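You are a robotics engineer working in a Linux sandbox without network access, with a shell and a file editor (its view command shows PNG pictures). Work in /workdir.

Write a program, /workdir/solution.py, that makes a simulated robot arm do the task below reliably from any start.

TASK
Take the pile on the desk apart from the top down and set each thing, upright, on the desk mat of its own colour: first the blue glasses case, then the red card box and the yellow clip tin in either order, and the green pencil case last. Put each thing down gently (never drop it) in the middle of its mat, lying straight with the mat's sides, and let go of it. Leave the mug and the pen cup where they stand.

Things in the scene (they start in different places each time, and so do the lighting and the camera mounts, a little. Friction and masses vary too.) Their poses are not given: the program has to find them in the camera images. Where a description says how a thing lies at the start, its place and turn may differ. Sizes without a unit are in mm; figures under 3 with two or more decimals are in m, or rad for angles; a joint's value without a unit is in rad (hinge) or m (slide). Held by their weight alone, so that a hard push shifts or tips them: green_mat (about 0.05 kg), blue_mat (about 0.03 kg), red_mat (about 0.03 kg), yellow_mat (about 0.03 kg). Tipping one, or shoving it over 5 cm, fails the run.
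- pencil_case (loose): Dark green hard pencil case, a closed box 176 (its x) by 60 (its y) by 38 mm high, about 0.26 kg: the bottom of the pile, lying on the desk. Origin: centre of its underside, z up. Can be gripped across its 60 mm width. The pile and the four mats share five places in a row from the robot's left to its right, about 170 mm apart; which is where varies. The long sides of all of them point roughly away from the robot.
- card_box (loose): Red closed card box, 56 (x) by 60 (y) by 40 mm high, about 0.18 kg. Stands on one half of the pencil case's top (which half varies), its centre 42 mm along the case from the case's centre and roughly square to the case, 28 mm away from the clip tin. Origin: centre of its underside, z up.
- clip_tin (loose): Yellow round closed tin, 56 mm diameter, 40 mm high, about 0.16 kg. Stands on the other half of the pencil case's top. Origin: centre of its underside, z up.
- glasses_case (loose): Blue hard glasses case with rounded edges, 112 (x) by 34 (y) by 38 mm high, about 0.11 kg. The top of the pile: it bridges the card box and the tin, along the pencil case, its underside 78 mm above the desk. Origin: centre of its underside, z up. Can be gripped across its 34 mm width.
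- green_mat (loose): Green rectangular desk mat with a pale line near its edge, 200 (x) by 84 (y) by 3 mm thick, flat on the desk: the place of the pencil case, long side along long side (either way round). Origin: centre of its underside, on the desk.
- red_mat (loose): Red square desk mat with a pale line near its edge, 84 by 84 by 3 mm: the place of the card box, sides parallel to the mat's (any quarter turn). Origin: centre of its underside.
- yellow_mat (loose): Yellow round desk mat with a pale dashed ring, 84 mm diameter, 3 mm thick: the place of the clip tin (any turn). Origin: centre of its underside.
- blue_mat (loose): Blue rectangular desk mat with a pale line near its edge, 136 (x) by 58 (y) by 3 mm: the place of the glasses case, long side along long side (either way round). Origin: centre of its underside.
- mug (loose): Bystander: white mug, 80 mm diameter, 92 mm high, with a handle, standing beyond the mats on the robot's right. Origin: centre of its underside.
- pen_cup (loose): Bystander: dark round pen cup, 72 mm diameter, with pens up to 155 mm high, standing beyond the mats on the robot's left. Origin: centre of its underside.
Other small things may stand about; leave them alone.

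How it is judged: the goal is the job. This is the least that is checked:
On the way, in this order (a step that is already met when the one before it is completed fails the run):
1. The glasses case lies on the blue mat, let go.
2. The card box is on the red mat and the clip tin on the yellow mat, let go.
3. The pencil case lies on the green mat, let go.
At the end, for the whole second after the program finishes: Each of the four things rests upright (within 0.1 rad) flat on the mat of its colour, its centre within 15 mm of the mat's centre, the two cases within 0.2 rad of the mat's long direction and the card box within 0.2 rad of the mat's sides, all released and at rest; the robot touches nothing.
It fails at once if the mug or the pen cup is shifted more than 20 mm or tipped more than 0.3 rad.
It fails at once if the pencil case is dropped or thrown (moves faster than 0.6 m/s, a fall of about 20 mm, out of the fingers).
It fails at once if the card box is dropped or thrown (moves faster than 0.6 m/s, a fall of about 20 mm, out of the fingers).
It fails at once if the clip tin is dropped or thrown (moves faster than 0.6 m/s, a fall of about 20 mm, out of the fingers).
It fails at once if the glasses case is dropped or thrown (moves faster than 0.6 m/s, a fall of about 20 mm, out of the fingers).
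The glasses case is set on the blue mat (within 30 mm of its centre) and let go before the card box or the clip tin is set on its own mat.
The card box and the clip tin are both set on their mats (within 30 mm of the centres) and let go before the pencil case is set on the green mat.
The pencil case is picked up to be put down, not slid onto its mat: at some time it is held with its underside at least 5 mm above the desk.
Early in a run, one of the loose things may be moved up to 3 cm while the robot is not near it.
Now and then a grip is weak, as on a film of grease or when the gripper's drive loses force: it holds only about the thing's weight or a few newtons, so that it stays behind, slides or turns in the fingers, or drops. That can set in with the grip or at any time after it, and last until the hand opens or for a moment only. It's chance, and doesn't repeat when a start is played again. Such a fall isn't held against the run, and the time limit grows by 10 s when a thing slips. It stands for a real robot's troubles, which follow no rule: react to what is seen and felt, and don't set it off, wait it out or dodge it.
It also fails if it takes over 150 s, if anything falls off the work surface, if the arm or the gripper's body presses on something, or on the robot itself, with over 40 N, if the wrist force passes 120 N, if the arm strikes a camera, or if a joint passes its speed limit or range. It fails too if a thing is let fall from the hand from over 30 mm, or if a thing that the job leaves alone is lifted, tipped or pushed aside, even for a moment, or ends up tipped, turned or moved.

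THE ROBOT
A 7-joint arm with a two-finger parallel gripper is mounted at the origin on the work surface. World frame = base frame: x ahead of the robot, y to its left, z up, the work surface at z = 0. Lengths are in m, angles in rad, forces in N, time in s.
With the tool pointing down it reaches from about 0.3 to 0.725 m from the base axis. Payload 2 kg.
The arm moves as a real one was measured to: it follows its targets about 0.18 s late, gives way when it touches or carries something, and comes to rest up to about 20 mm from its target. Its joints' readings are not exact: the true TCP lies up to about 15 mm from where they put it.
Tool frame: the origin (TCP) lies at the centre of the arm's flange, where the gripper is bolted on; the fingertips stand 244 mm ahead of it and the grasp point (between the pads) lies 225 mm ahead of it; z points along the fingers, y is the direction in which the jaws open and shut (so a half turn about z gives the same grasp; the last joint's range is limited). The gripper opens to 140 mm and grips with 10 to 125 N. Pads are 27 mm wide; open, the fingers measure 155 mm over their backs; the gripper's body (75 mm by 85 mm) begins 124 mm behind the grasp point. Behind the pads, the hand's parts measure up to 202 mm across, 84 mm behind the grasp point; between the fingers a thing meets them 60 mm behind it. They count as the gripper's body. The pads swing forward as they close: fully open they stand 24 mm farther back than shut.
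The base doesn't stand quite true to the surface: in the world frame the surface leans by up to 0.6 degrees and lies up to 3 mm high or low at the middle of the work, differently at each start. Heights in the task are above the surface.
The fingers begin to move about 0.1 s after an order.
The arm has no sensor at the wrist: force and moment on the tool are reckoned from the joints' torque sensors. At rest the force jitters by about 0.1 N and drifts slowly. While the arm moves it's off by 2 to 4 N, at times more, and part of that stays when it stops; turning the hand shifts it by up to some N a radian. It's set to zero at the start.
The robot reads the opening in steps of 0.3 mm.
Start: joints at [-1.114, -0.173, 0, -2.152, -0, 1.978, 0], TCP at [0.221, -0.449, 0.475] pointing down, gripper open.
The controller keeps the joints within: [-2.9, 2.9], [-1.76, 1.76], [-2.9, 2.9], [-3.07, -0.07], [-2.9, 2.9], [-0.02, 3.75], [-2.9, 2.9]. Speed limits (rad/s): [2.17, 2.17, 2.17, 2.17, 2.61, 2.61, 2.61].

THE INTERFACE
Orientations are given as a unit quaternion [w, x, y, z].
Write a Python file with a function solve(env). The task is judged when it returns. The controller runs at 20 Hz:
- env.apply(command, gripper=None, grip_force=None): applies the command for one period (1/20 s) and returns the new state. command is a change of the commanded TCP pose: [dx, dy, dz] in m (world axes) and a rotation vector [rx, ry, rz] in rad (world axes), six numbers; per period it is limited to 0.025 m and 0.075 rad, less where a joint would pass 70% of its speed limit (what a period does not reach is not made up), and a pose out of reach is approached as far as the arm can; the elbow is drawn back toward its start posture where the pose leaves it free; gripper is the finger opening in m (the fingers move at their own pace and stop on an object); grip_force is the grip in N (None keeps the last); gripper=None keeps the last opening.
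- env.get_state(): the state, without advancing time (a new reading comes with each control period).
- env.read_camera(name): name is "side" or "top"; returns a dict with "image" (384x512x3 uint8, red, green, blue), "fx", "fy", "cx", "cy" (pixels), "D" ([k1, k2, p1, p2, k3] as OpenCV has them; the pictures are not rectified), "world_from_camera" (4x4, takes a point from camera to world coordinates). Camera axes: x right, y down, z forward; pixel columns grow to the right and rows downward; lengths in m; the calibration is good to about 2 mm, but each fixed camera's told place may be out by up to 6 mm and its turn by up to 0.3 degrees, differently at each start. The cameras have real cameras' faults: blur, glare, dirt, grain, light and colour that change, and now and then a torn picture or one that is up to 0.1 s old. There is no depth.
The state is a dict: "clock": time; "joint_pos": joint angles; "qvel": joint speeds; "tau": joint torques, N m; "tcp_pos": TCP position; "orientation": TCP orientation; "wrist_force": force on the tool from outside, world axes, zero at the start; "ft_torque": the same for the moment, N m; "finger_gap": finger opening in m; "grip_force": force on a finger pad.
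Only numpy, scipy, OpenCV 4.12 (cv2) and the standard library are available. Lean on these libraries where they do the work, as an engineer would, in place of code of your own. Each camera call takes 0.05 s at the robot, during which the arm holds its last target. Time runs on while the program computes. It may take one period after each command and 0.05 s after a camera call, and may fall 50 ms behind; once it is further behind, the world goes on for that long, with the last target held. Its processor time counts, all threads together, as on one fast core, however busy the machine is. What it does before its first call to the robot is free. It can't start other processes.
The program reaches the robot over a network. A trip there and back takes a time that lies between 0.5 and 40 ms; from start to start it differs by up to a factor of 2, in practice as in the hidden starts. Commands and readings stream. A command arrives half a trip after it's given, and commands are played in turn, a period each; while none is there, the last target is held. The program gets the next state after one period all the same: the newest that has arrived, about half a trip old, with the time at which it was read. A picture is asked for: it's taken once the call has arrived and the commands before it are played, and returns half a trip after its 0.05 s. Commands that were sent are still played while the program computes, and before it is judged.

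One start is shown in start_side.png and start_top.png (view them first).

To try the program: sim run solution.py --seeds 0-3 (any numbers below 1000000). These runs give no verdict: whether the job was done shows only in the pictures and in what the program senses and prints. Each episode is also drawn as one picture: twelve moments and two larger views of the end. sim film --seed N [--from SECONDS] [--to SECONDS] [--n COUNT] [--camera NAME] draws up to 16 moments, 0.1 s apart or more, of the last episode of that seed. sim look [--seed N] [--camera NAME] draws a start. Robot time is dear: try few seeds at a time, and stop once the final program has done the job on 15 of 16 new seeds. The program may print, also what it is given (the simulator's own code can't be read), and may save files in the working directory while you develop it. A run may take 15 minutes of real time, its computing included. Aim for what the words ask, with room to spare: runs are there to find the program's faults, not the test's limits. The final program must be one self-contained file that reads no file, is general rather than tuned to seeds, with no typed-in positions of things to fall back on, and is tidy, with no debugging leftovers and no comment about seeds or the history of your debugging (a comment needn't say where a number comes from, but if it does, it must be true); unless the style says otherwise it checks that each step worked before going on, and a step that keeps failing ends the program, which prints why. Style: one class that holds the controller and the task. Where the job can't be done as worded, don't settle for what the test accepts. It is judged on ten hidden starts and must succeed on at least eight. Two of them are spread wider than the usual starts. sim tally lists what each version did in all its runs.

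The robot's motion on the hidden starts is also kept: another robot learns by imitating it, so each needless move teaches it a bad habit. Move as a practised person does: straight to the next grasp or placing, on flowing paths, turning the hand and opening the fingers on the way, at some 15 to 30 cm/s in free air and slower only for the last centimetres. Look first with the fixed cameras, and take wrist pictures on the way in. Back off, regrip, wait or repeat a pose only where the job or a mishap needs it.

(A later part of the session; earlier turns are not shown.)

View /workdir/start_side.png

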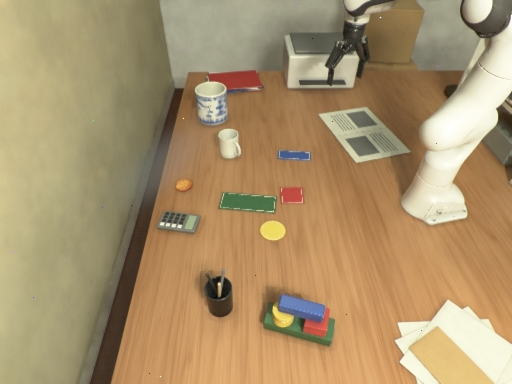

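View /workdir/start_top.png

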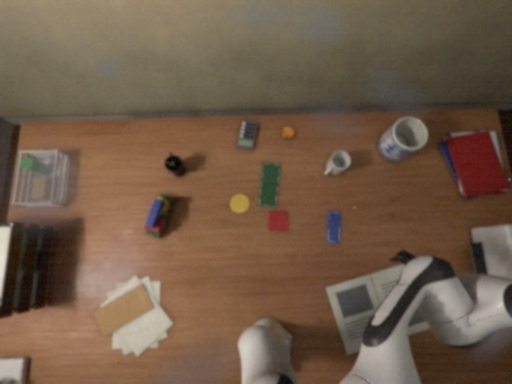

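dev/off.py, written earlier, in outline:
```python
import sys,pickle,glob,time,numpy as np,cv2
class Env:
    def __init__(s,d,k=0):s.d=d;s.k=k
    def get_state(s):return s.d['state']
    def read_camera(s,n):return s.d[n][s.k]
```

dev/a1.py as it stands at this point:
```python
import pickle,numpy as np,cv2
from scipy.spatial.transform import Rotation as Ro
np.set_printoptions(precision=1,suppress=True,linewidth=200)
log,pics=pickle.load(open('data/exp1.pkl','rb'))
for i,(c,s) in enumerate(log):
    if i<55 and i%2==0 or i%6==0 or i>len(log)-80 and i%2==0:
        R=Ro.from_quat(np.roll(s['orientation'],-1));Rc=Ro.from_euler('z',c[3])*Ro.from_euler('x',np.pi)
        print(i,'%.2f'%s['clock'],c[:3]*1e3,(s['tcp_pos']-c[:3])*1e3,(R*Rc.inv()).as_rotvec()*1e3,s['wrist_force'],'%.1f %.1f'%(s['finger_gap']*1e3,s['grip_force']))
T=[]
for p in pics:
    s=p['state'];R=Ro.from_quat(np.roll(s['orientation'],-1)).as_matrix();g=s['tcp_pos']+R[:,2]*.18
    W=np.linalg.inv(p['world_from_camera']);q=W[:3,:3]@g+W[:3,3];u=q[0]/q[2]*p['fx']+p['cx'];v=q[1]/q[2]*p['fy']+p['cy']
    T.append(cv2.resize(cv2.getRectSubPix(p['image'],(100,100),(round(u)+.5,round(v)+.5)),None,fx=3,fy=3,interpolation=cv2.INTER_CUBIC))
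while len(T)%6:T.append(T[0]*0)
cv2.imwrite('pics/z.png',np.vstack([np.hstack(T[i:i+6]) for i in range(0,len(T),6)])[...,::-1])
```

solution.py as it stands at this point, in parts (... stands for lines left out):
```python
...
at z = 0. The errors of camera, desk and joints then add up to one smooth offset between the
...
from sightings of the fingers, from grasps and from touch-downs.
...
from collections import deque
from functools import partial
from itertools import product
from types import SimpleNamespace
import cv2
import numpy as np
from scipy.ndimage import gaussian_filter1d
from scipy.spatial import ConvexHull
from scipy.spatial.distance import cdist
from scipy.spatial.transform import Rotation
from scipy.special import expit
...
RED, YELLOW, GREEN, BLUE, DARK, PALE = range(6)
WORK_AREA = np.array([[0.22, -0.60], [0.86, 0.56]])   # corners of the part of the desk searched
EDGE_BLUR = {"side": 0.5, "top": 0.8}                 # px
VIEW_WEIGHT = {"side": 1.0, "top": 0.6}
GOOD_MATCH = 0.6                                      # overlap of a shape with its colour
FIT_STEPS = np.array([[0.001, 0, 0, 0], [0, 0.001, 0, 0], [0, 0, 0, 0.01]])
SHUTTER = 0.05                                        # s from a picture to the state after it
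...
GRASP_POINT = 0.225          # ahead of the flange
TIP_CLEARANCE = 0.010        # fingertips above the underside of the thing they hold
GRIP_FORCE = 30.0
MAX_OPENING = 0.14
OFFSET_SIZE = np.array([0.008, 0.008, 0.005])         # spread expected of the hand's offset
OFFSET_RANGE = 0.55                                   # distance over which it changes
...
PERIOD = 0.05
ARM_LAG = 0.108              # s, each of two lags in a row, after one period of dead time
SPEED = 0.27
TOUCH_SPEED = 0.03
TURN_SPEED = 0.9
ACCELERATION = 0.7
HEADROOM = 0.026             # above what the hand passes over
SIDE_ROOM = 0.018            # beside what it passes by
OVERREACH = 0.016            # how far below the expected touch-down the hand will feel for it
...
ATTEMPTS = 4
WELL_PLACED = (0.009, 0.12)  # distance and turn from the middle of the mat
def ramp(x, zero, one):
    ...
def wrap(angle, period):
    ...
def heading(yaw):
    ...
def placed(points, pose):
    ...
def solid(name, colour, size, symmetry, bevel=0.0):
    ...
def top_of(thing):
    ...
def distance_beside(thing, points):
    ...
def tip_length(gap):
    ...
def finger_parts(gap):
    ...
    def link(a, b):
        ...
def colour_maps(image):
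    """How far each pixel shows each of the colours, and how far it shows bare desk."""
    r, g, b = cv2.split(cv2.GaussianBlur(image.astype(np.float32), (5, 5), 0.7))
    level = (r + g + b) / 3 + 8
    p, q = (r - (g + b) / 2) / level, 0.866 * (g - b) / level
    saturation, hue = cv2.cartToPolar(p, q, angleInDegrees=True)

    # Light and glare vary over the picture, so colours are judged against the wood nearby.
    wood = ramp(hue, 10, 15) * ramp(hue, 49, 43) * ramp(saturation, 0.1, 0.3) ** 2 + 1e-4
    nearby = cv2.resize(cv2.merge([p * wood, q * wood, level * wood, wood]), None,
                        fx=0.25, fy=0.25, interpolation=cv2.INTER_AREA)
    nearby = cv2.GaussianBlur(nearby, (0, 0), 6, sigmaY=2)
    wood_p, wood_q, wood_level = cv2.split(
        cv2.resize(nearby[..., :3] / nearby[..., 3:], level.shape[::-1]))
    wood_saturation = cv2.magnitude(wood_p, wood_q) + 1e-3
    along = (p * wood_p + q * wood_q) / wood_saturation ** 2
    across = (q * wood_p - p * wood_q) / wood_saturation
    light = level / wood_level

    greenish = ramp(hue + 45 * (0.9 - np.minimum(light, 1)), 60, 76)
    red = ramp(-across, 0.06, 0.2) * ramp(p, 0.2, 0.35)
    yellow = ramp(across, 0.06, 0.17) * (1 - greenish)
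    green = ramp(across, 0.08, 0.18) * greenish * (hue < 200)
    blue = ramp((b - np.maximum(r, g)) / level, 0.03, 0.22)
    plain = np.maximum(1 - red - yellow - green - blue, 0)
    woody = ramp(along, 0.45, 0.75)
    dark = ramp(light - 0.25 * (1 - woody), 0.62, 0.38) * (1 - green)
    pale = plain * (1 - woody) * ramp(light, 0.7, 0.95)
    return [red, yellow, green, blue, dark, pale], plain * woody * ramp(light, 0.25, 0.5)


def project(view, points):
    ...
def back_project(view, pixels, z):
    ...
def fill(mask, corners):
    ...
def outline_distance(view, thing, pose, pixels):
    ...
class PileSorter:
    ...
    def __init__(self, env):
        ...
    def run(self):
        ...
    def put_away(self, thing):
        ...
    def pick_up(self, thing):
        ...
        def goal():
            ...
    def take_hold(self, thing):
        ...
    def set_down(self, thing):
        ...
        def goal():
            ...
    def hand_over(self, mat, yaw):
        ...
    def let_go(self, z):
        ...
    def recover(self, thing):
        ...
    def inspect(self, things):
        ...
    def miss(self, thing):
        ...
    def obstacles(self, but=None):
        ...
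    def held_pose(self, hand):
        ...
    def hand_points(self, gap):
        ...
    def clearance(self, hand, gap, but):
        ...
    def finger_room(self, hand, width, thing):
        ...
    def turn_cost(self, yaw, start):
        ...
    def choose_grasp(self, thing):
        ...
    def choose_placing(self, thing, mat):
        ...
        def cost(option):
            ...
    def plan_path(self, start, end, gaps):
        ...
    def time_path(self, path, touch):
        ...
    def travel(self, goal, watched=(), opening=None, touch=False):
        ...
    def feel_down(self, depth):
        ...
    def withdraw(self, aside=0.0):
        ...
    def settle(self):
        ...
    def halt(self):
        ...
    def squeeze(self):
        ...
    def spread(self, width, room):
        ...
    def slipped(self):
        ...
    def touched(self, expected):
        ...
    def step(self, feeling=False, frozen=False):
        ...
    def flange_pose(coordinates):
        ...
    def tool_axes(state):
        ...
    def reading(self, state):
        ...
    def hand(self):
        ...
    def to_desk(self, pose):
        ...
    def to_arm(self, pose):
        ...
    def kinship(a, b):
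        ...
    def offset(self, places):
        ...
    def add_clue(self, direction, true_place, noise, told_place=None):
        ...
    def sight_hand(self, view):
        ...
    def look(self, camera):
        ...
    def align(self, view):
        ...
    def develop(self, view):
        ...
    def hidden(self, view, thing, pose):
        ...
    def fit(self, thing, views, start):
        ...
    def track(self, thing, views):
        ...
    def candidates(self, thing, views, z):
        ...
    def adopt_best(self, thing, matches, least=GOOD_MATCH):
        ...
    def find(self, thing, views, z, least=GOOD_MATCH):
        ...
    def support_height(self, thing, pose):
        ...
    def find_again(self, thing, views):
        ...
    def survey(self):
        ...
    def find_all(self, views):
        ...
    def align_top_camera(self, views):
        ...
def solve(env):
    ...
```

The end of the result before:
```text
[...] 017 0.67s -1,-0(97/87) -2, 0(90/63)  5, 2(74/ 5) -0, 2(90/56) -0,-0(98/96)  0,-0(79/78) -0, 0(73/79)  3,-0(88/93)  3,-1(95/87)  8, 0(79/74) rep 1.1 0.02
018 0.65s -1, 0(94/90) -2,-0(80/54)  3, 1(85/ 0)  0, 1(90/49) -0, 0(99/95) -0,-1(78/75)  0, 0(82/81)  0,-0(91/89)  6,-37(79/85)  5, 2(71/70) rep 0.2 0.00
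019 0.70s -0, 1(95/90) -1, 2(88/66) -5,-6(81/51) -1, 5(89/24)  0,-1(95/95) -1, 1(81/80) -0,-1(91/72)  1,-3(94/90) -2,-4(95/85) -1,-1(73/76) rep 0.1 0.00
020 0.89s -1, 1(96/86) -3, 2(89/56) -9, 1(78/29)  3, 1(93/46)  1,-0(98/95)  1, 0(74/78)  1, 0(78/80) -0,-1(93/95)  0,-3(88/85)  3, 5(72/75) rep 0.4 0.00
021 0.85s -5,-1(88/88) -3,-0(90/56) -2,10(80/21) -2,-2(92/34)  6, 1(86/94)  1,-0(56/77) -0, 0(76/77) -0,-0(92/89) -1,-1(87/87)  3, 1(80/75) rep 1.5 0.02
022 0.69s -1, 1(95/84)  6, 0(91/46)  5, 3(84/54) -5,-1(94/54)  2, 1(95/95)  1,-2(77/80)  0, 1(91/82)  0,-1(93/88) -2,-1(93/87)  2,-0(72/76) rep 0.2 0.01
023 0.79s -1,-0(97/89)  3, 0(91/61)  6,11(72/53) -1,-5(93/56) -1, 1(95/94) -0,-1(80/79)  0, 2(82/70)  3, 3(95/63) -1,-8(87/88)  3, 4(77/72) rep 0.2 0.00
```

```bash
cd /workdir; cat > dev/one.py <<'E'
import sys;sys.path.insert(0,'dev')
from off import *
cols=np.array([[255,0,0],[255,255,0],[0,255,0],[0,0,255],[200,0,200],[255,255,255]],np.float32)
T=[]
for n in sys.argv[1:]:
    c=S.PileSorter(Env(pickle.load(open('data/s%03d.pkl'%int(n),'rb'))))
    try:c.survey()
    except RuntimeError as e:print(e)
    row=[]
    for cam in('side','top'):
        v=c.look(cam);c.develop(v);u=S.project(v,c.glasses_case.pose[None,:3]*[1,1,.6])[0].astype(int);Z=5
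        cut=lambda im:im[(u[1]-35)*Z:(u[1]+35)*Z,(u[0]-45)*Z:(u[0]+45)*Z]
        row.append(cut(draw(c,v,Z)));m=np.zeros_like(v.image);k=np.tensordot(np.array(v.colours),cols,(0,0))+(v.readable-sum(v.colours[:4])).clip(0)[...,None]*[90,70,60]
        m[v.corner[1]:v.corner[1]+k.shape[0],v.corner[0]:v.corner[0]+k.shape[1]]=k.clip(0,255);v.image=m;row.append(cut(draw(c,v,Z)))
    T.append(np.hstack(row))
cv2.imwrite('pics/z.png',np.vstack(T)[...,::-1])
E
python3 dev/one.py 4 6 15 21 11
```

View /workdir/pics/z.png

```text
the pencil case cannot be found
```

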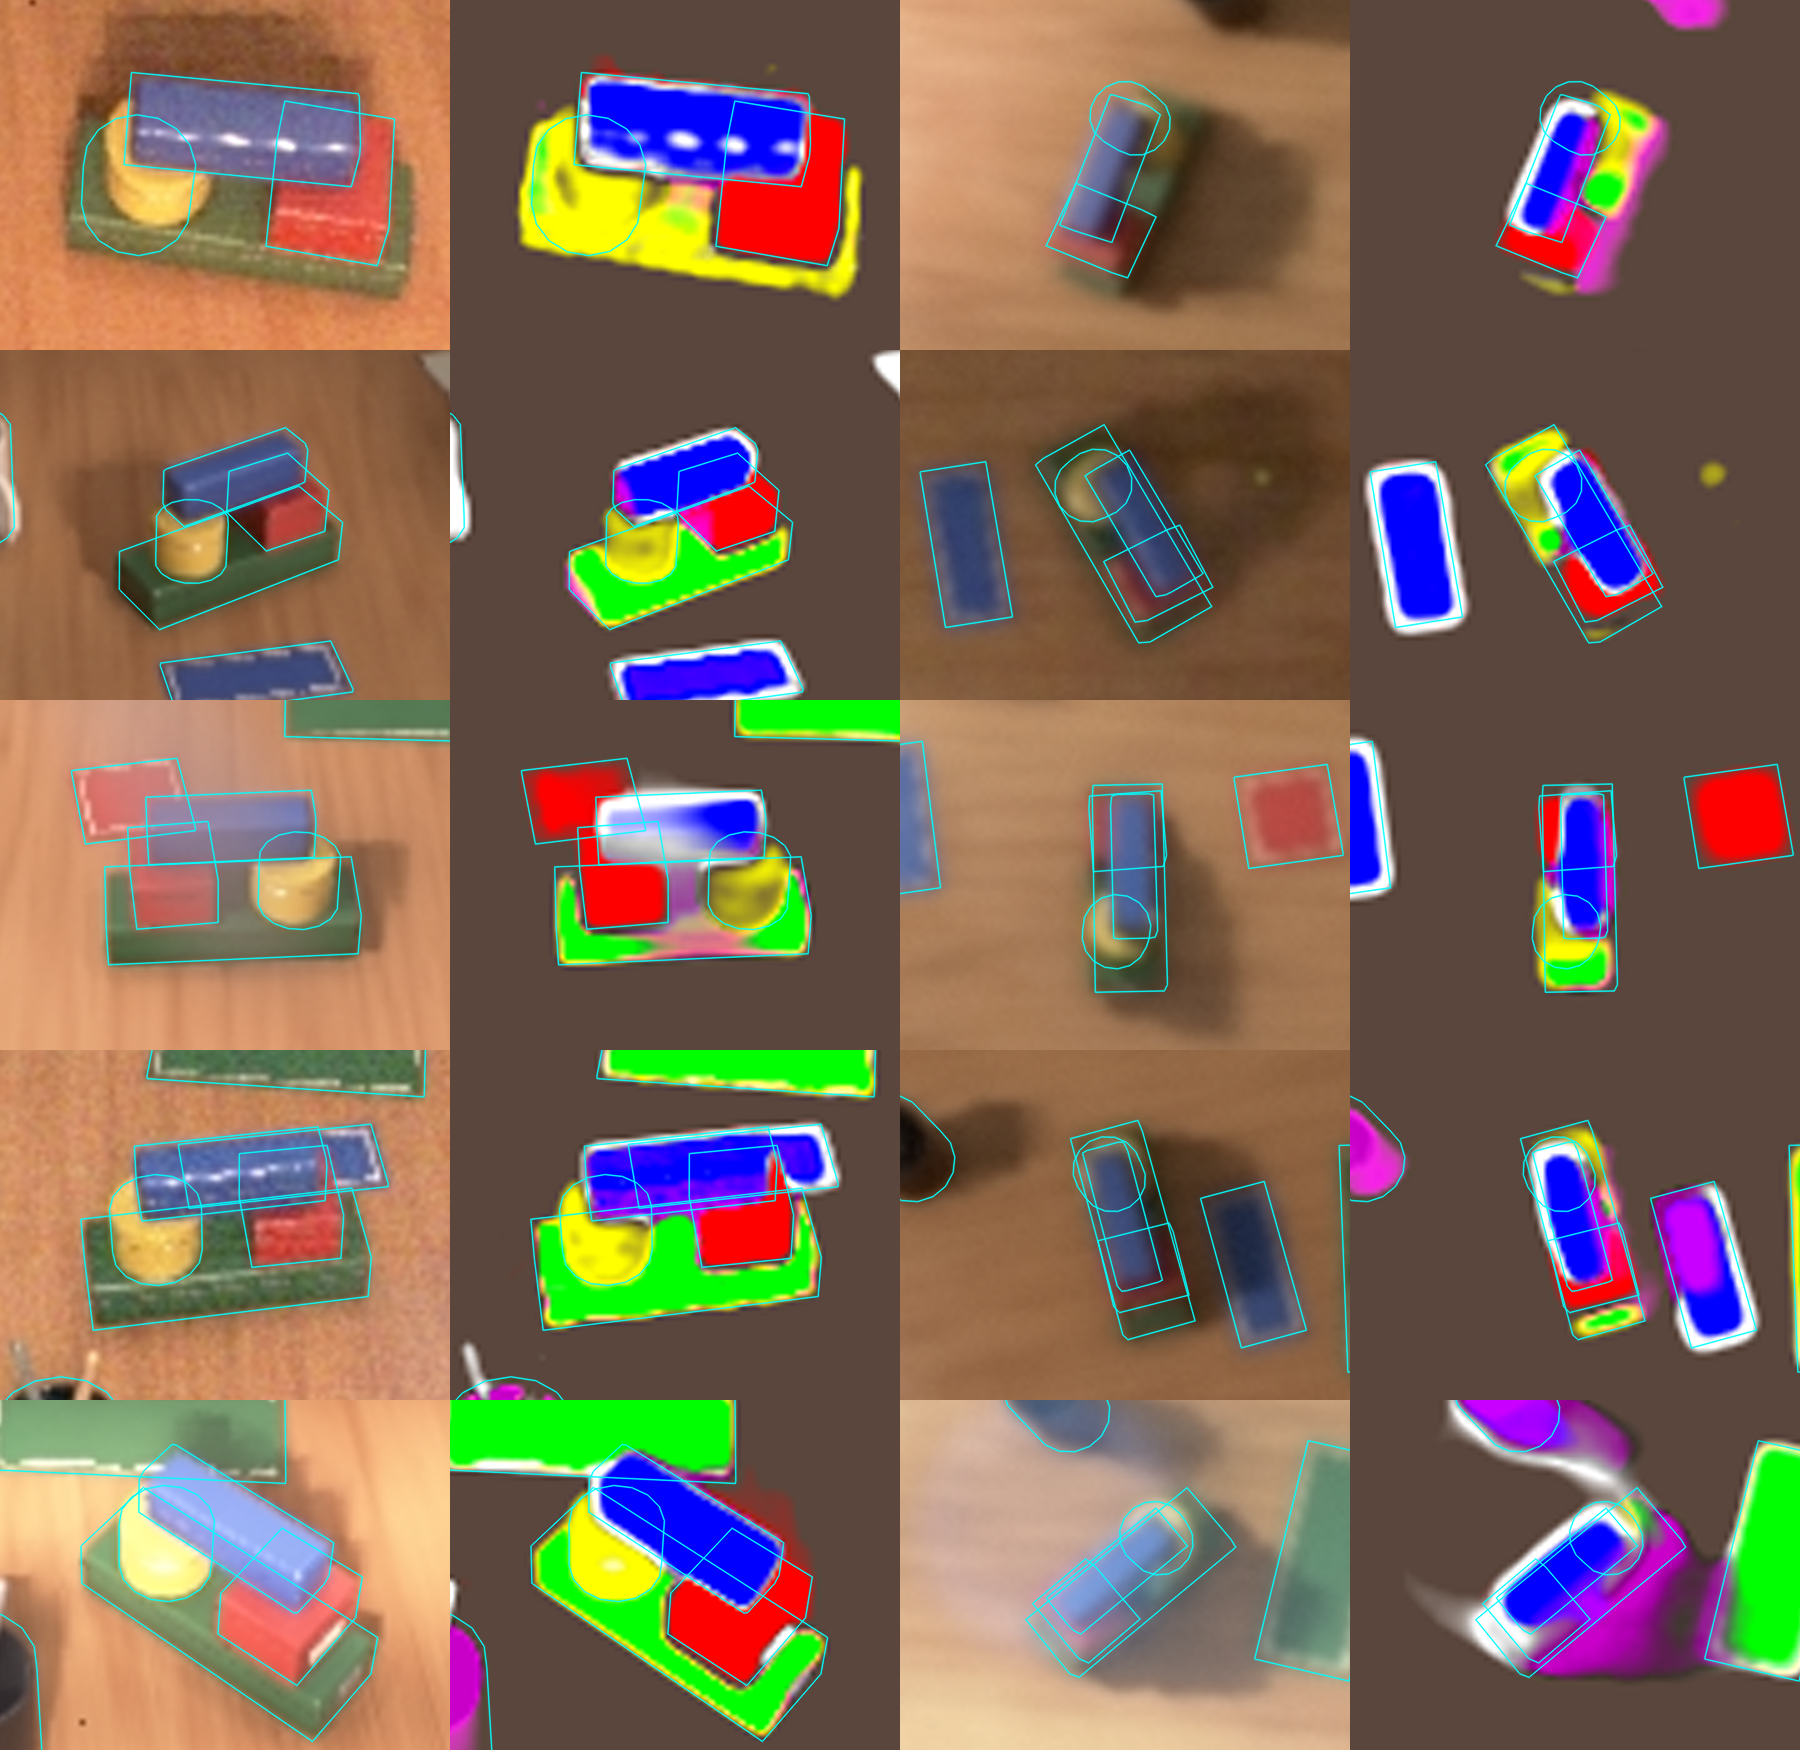

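```bash
cd /workdir; cat > dev/ed.py <<'E'
class Ed:
    def __init__(e,f='solution.py'):e.f=f;e.s=open(f).read()
    def rep(e,a,b):
        assert e.s.count(a)==1,(e.s.count(a),a);e.s=e.s.replace(a,b)
    def between(e,a,b,new):
        assert e.s.count(a)==1,(e.s.count(a),a)
        i=e.s.index(a);j=e.s.index(b,i);e.s=e.s[:i]+new+e.s[j:]
    def save(e):open(e.f,'w').write(e.s)
E
python3 - <<'E'
import sys;sys.path.insert(0,'dev')
from ed import Ed
e=Ed()
e.rep("greenish = ramp(hue + 45 * (0.9 - np.minimum(light, 1)), 60, 76)","greenish = ramp(along + 0.4 * (light - 1), 0.68, 0.48)")
e.rep("ramp(across, 0.06, 0.17) * (1 - greenish)","ramp(across, 0.05, 0.13) * (1 - greenish)")
e.rep("ramp(across, 0.08, 0.18) * greenish","ramp(across, 0.07, 0.17) * greenish")
e.save()
E
OMP_NUM_THREADS=1 python3 dev/off.py;python3 dev/one.py 4 6 15 2 11
```

View /workdir/pics/z.png

```text
000 0.77s  0, 1(96/92)  0,-0(88/63)  1,-2(87/59)  2, 1(95/75) -0,-1(97/95) -0,-0(79/79) -0,-0(83/84) -3, 1(98/88) -5,-5(87/88) -3,-0(68/67) rep 0.1 0.00
001 0.73s -1,-2(96/88)  5, 3(88/43)  3, 2(84/60) -1, 0(86/63)  1, 1(94/95)  0,-1(75/77)  0, 0(89/84)  0, 1(98/96)  3,-11(80/83)  1, 1(66/74) rep 0.2 0.00
002 0.61s -2, 0(96/90) -0, 1(90/63)  5, 3(89/32) -2,-3(95/55) -1, 0(98/94) -1, 1(81/80)  2,-1(89/80)  1,-0(97/95) -5, 0(95/88) -0, 4(76/69) rep 0.7 0.01
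003 0.62s -0,-1(96/89) -3, 1(91/58) -9, 9(92/44)  1,-2(94/47)  0, 0(92/96)  0, 1(79/79)  0, 1(95/84) -0,-1(95/95) -2,-5(90/85)  2, 5(71/72) rep 0.1 0.00
004 0.69s -1,-1(97/85)  0, 4(92/65) -1,21(81/59) -2,-10(76/38)  2, 2(97/94)  0, 1(81/79)  0,-1(85/84) -0,-0(94/94) -4,-3(92/84)  4, 1(60/74) rep 1.6 0.01
005 0.68s  0, 1(94/90)  0,-0(89/70) -1, 0(86/62)  3, 4(91/76) -1,-0(98/96) -0,-1(78/77)  0, 0(86/83) -1, 0(98/97) -3,-3(94/83) 11,10(71/80) rep 0.4 0.01
006 0.66s -1,-1(93/91) -0, 2(87/60) -5,-3(84/47) -5, 1(87/45)  3, 0(96/95)  1, 0(84/80)  1, 1(86/81) -0,-1(97/94)  0,-5(84/89)  0, 0(67/78) rep 0.5 0.01
007 0.63s -2, 1(95/88) -4,-0(87/52) -2, 1(89/30)  0, 0(94/55) -1, 0(96/95)  0,-0(79/77) -0, 0(95/85)  1,-1(97/94) -3,-2(91/85)  4,-2(76/73) rep 0.4 0.01
008 0.76s -0,-0(95/90)  1,-1(90/71) 10,-10(85/57)  2, 5(93/54) -0, 1(97/95) -0,-2(79/80)  0, 1(94/82)  0, 0(98/95)  0,-2(90/87)  2, 4(79/78) rep 0.4 0.01
009 0.62s -1,-1(95/88)  4,-0(91/39)  6,-0(91/46)  0,-1(93/66)  1,-1(98/94)  0, 1(80/75)  1, 0(83/85)  0, 0(98/93) -4,-10(83/83)  1, 2(82/68) rep 0.2 0.01
010 0.61s -4,-2(96/90) -3,-3(89/56) -5,10(91/48) -0,-4(95/48)  1,-0(97/95) -0, 0(77/77)  2, 1(95/85)  1, 1(97/95) -1,-3(87/86)  5, 1(74/75) rep 0.4 0.01
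011 0.66s  4, 0(96/86)  8,-3(87/ 0)  4, 3(86/ 7) -5,-4(92/38)  1,-3(96/95)  1, 1(79/73)  0, 0(91/83) -0,-1(97/96)  3,-11(85/86)  4, 4(77/85) rep 1.8 0.02
012 0.61s -5,-1(96/89) -2,-3(91/67) -7, 1(85/ 7) -2,-2(94/18)  1,-0(98/95)  2, 1(81/76)  1, 0(88/84) -0,-0(96/96) -2,-3(95/85)  3, 3(83/72) rep 0.6 0.01
013 0.65s -0,-0(95/92)  6, 1(83/57)  2,-7(84/63)  3, 5(92/69)  1,-1(96/95) -1, 1(77/75) -0, 0(92/77)  0,-1(98/97) -1,-0(90/84)  7, 7(75/83) rep 0.3 0.01
014 0.62s -1,-2(97/87) -6,-2(87/58)  3,-5(90/12)  4, 4(94/48)  5,-1(97/95) -1, 0(80/81)  0, 0(92/83)  1,-0(96/94)  3,-2(94/85)  8, 5(76/83) rep 0.1 0.00
015 0.68s -3,-1(91/90)  3,-3(88/54) -1, 1(66/59) -1,-1(88/58)  0,-1(98/94) -1, 4(68/78) -0,-0(95/85)  0,-0(96/95)  1,-5(85/80)  3, 2(82/74) rep 0.3 0.01
016 0.59s -1, 0(95/84)  7,-0(88/39)  3, 1(88/48) -3,-3(89/59) -0,-0(97/94) -0, 1(78/80)  1,-0(95/85)  1,-0(96/95)  2,-10(85/78)  8,10(54/71) rep 0.3 0.01
017 0.70s -1,-1(97/87) -2, 0(90/63)  3,-0(89/ 9)  1, 2(95/63) -0,-0(98/96)  0,-0(79/78)  0, 0(82/83)  2,-0(95/96)  3,-1(94/87)  8, 0(79/74) rep 1.1 0.01
018 0.58s -2, 0(94/90) -2,-0(80/55)  2, 2(86/ 1)  1, 1(92/59)  0, 0(99/95) -0,-1(78/75)  0, 0(89/85)  0,-0(96/95)  5,-37(79/85)  5, 1(71/71) rep 0.2 0.00
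019 0.66s -0, 1(95/91) -1, 1(87/66) -7,-8(84/54)  2, 3(92/51)  0,-1(95/95) -1, 1(81/80) -0,-1(93/81)  1,-1(97/95) -2,-3(94/85) -1,-1(74/76) rep 0.2 0.00
020 0.73s -2, 1(95/87) -3, 1(89/55) -8,-1(86/26)  3, 1(95/59)  0,-1(98/95)  1, 0(74/78)  1, 0(85/83)  0,-0(97/96) -2,-4(88/85)  2, 4(72/75) rep 0.4 0.00
021 0.72s -5,-2(88/88) -4,-2(90/54) -5, 9(88/42)  0,-2(94/51)  4,-1(85/94)  0,-3(56/77) -0, 0(82/82) -0, 0(96/94) -2,-2(87/87)  2,-1(80/76) rep 1.5 0.01
022 0.71s -1, 1(95/85)  6,-0(91/46)  6, 1(88/59) -2,-0(94/68)  2,-0(95/95)  1,-1(77/80) -0, 0(94/85)  0,-0(97/94) -2,-2(93/87)  2, 1(72/76) rep 0.2 0.01
023 0.59s -2,-2(97/89)  2,-1(91/58)  7,11(87/56) -1,-9(95/53) -0, 1(95/94)  0,-1(80/80)  1, 1(87/81)  1, 1(98/89) -0,-8(86/88)  2, 2(77/73) rep 0.3 0.00
```

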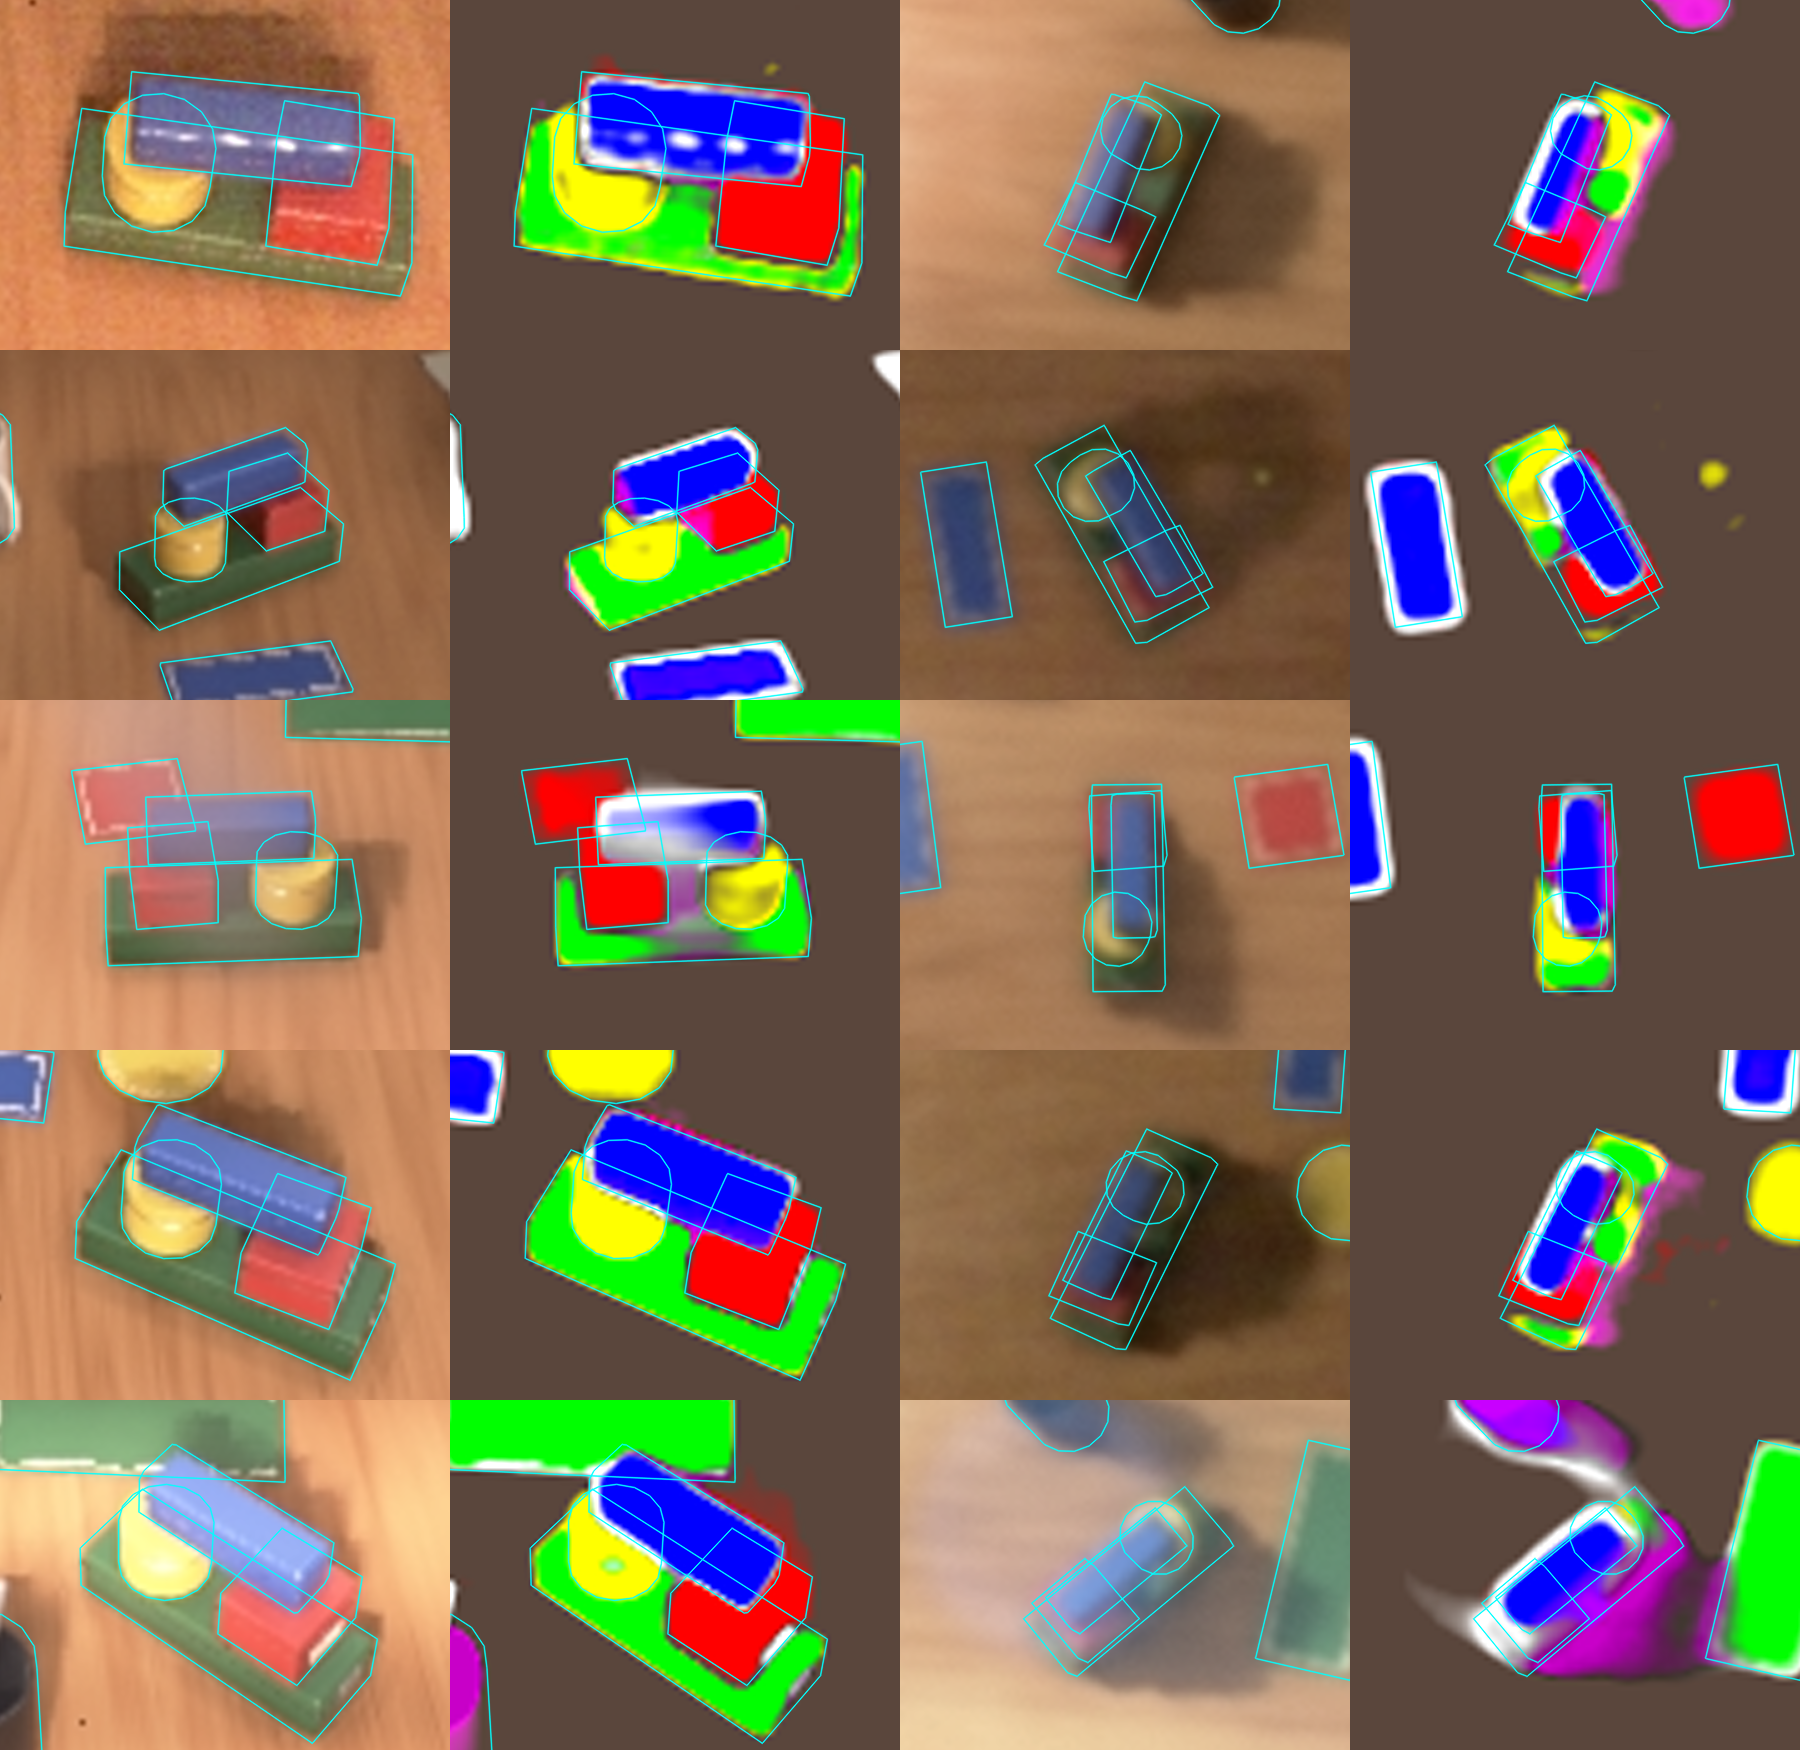

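```bash
cd /workdir; cat > dev/fake.py <<'E'
import sys;sys.path.insert(0,'dev')
from off import *
from scipy.spatial.transform import Rotation as Ro
class Fake(Env):
    def __init__(s,d):
        super().__init__(d);s.st=dict(d['state']);s.p=s.st['tcp_pos'].copy();s.R=Ro.from_quat(s.st['orientation'],scalar_first=True)
        s.x=np.tile(np.r_[s.p,s.R.as_quat()],(3,1));s.c=None;s.g=.14;s.tr=[];s.tl=time.time();s.dts=[]
    def get_state(s):return s.st
    def read_camera(s,n):
        s.adv();s.adv();s.tl=time.time();return s.d[n][0]
    def adv(s):
        s.x[2]+=.37*(s.x[1]-s.x[2]);s.x[1]+=.37*(s.x[0]-s.x[1]);s.x[0]=np.r_[s.p,s.R.as_quat()]
        st=dict(s.st);p=s.x[2,:3]+[.003,-.002,-.002];f=0;c=s.c;w=0
        if c.held is not None:
            fl=.003+.225-c.hold[2];w=c.held_width
            if p[2]<fl:f=(fl-p[2])*800;p[2]=fl
        else:
            for t in c.things:
                if t.pose is not None and np.linalg.norm(t.pose[:3]+[0,0,.25]-p)<.03:w=t.size[1]
        gap=st['finger_gap']+np.clip(s.g-st['finger_gap'],-.007,.012);gf=30*(gap<w);gap=max(gap,w)
        st.update(clock=st['clock']+.05,tcp_pos=p,orientation=Ro.from_quat(s.x[2,3:]).as_quat(scalar_first=True),finger_gap=gap,grip_force=gf,wrist_force=np.array([0,0,f]));s.st=st;s.tr.append([st['clock'],*p,gap])
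    def apply(s,c,gripper,grip_force):
        s.dts.append(time.time()-s.tl)
        s.p=s.p+c[:3];s.R=Ro.from_rotvec(c[3:])*s.R;s.g=gripper;s.adv();s.tl=time.time();return s.st
S.PileSorter.sight_hand=lambda s,v:None
S.PileSorter.inspect=lambda s,v:[]
for n in sys.argv[1:]:
    e=Fake(pickle.load(open('data/s%03d.pkl'%int(n),'rb')));c=e.c=S.PileSorter(e);c.run();print(e.st['clock'],np.sort(e.dts)[-30:]*1e3)
tr=np.array(e.tr);im=np.full((900,1800,3),255,np.uint8)
pts=np.c_[900-tr[:,2]*1800,500-(tr[:,3]-.244)*1800]
for p in pts:cv2.circle(im,tuple(p.astype(int)),2,(0,0,0),-1)
v=np.linalg.norm(np.diff(tr[:,1:4],axis=0),axis=1)/.05
cv2.polylines(im,[np.c_[tr[1:,0]*50,890-v*1000].astype(np.int32)],False,(255,0,0),1)
cv2.imwrite('pics/z.png',im)
E
OMP_NUM_THREADS=1 python3 dev/fake.py 1 3 0
cat > dev/hook.py <<'E'


import pickle, time
class Dev(PileSorter):
    def __init__(s, env):
        s.L=dict(steps=[],views=[],ev=[],clues=[]);super().__init__(env)
    def ev(s,*a): s.L['ev'].append((s.state['clock'],*a))
    def step(s,**k):
        super().step(**k);s.L['steps'].append((s.state,s.target.copy(),s.sag.copy(),s.reading(s.state),s.opening,s.held and s.held.name))
    def look(s,c):
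        v=super().look(c);d=dict(vars(v));d.update(t=s.state['clock'],poses=[None if t.pose is None else t.pose.copy() for t in s.solids],held=s.held and s.held.name,hold=s.hold,op=s.offset_places,ow=s.offset_weights);s.L['views'].append(d);v.idx=len(s.L['views'])-1;return v
    def add_clue(s,d,p,n,told=None):
        t=s.reading(s.state)[:3] if told is None else told
        pre=d@(p-t-s.offset(t[None])[0]);super().add_clue(d,p,n,told)
        s.ev('clue','hand' if told is not None else 'FEEL',np.round(d,2),'innov %.1f sd %.1f'%(pre*1e3,n*1e3),np.round(s.offset(t[None])[0]*1e3,1))
    def track(s,t,vs):
        p=t.pose.copy();super().track(t,vs);m=s.lm
        s.ev('track',t.name,vs[0].idx,'step',np.round(m.step,1),'score %.2f<-%.2f seen %.2f'%(m.score,m.start_score,m.seen),np.round((t.pose-p)*1e3,1))
    def fit(s,*a):
        s.lm=super().fit(*a);return s.lm
    def travel(s,*a,**k):
        s.ev('travel',np.round(a[0](),3));r=super().travel(*a,**k);s.ev('end',r,np.round((s.hand()-a[0]())*1e3,1));return r
    def take_hold(s,t):
        super().take_hold(t);s.ev('HOLD',t.name,np.round(s.hold*1e3,1),'gap %.1f f %.1f'%(s.held_width*1e3,s.state['grip_force']),'score %.2f seen %.2f'%(s.lm.score,s.lm.seen))
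    def let_go(s,z):
        t=s.held;super().let_go(z);s.ev('LETGO',t.name,np.round((t.pose-s.mats[t.colour].pose)*1e3,1))
def solve(env):
    c=Dev(env)
    try:
        c.run()
    except RuntimeError as e:
        print('Stopped:',e)
    finally:
        tag='%d'%int(abs(c.L['views'][1]['to_desk'][0,3])*1e7);print('TAG',tag)
        c.L['final']=[t.pose for t in c.solids]
        pickle.dump(c.L,open('/workdir/data/run_%s.pkl'%tag,'wb'))
E
cat > dev/go.sh <<'E'
cd /workdir; cat solution.py dev/hook.py > dev/run.py
sim run dev/run.py --seeds $1 | tee /tmp/out.txt
awk '/^seed [0-9]+:/{s=$2} /TAG/{sub(":","",s);print s,$2}' /tmp/out.txt | while read s t; do mv data/run_$t.pkl data/r$s.pkl; done
E
cat > dev/ev.py <<'E'
import pickle,sys,numpy as np
np.set_printoptions(suppress=True,linewidth=200,precision=1)
L=pickle.load(open('data/r%s.pkl'%sys.argv[1],'rb'))
if len(sys.argv)>3:
    for s,t,sag,r,o,h in L['steps']:
        if float(sys.argv[2])<=s['clock']<=float(sys.argv[3]):
            print('%.2f'%s['clock'],t[:4]*1e3,'err',(r-t)*1e3,'sag',sag[:3]*1e3,'F',s['wrist_force'],'gap %.1f/%.0f gf %.1f'%(s['finger_gap']*1e3,o*1e3,s['grip_force']))
else:
    np.set_printoptions(precision=3)
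    for e in L['ev']:print('%.2f'%e[0],*e[1:])
E
```

View /workdir/pics/z.png

```text
22.5 s, pencil case: the fingers closed to 0 mm, not 60 mm
Traceback (most recent call last):
  File "/workdir/dev/fake.py", line 28, in <module>
    e=Fake(pickle.load(open('data/s%03d.pkl'%int(n),'rb')));c=e.c=S.PileSorter(e);c.run();print(e.st['clock'],np.sort(e.dts)[-30:]*1e3)
                                                                                  ~~~~~^^
  File "/workdir/solution.py", line 245, in run
    self.put_away(thing)
    ~~~~~~~~~~~~~^^^^^^^
  File "/workdir/solution.py", line 264, in put_away
    self.recover(thing)
    ~~~~~~~~~~~~^^^^^^^
  File "/workdir/solution.py", line 366, in recover
    raise RuntimeError("the %s is nowhere to be seen upright" % thing.name)
RuntimeError: the pencil case is nowhere to be seen upright
```

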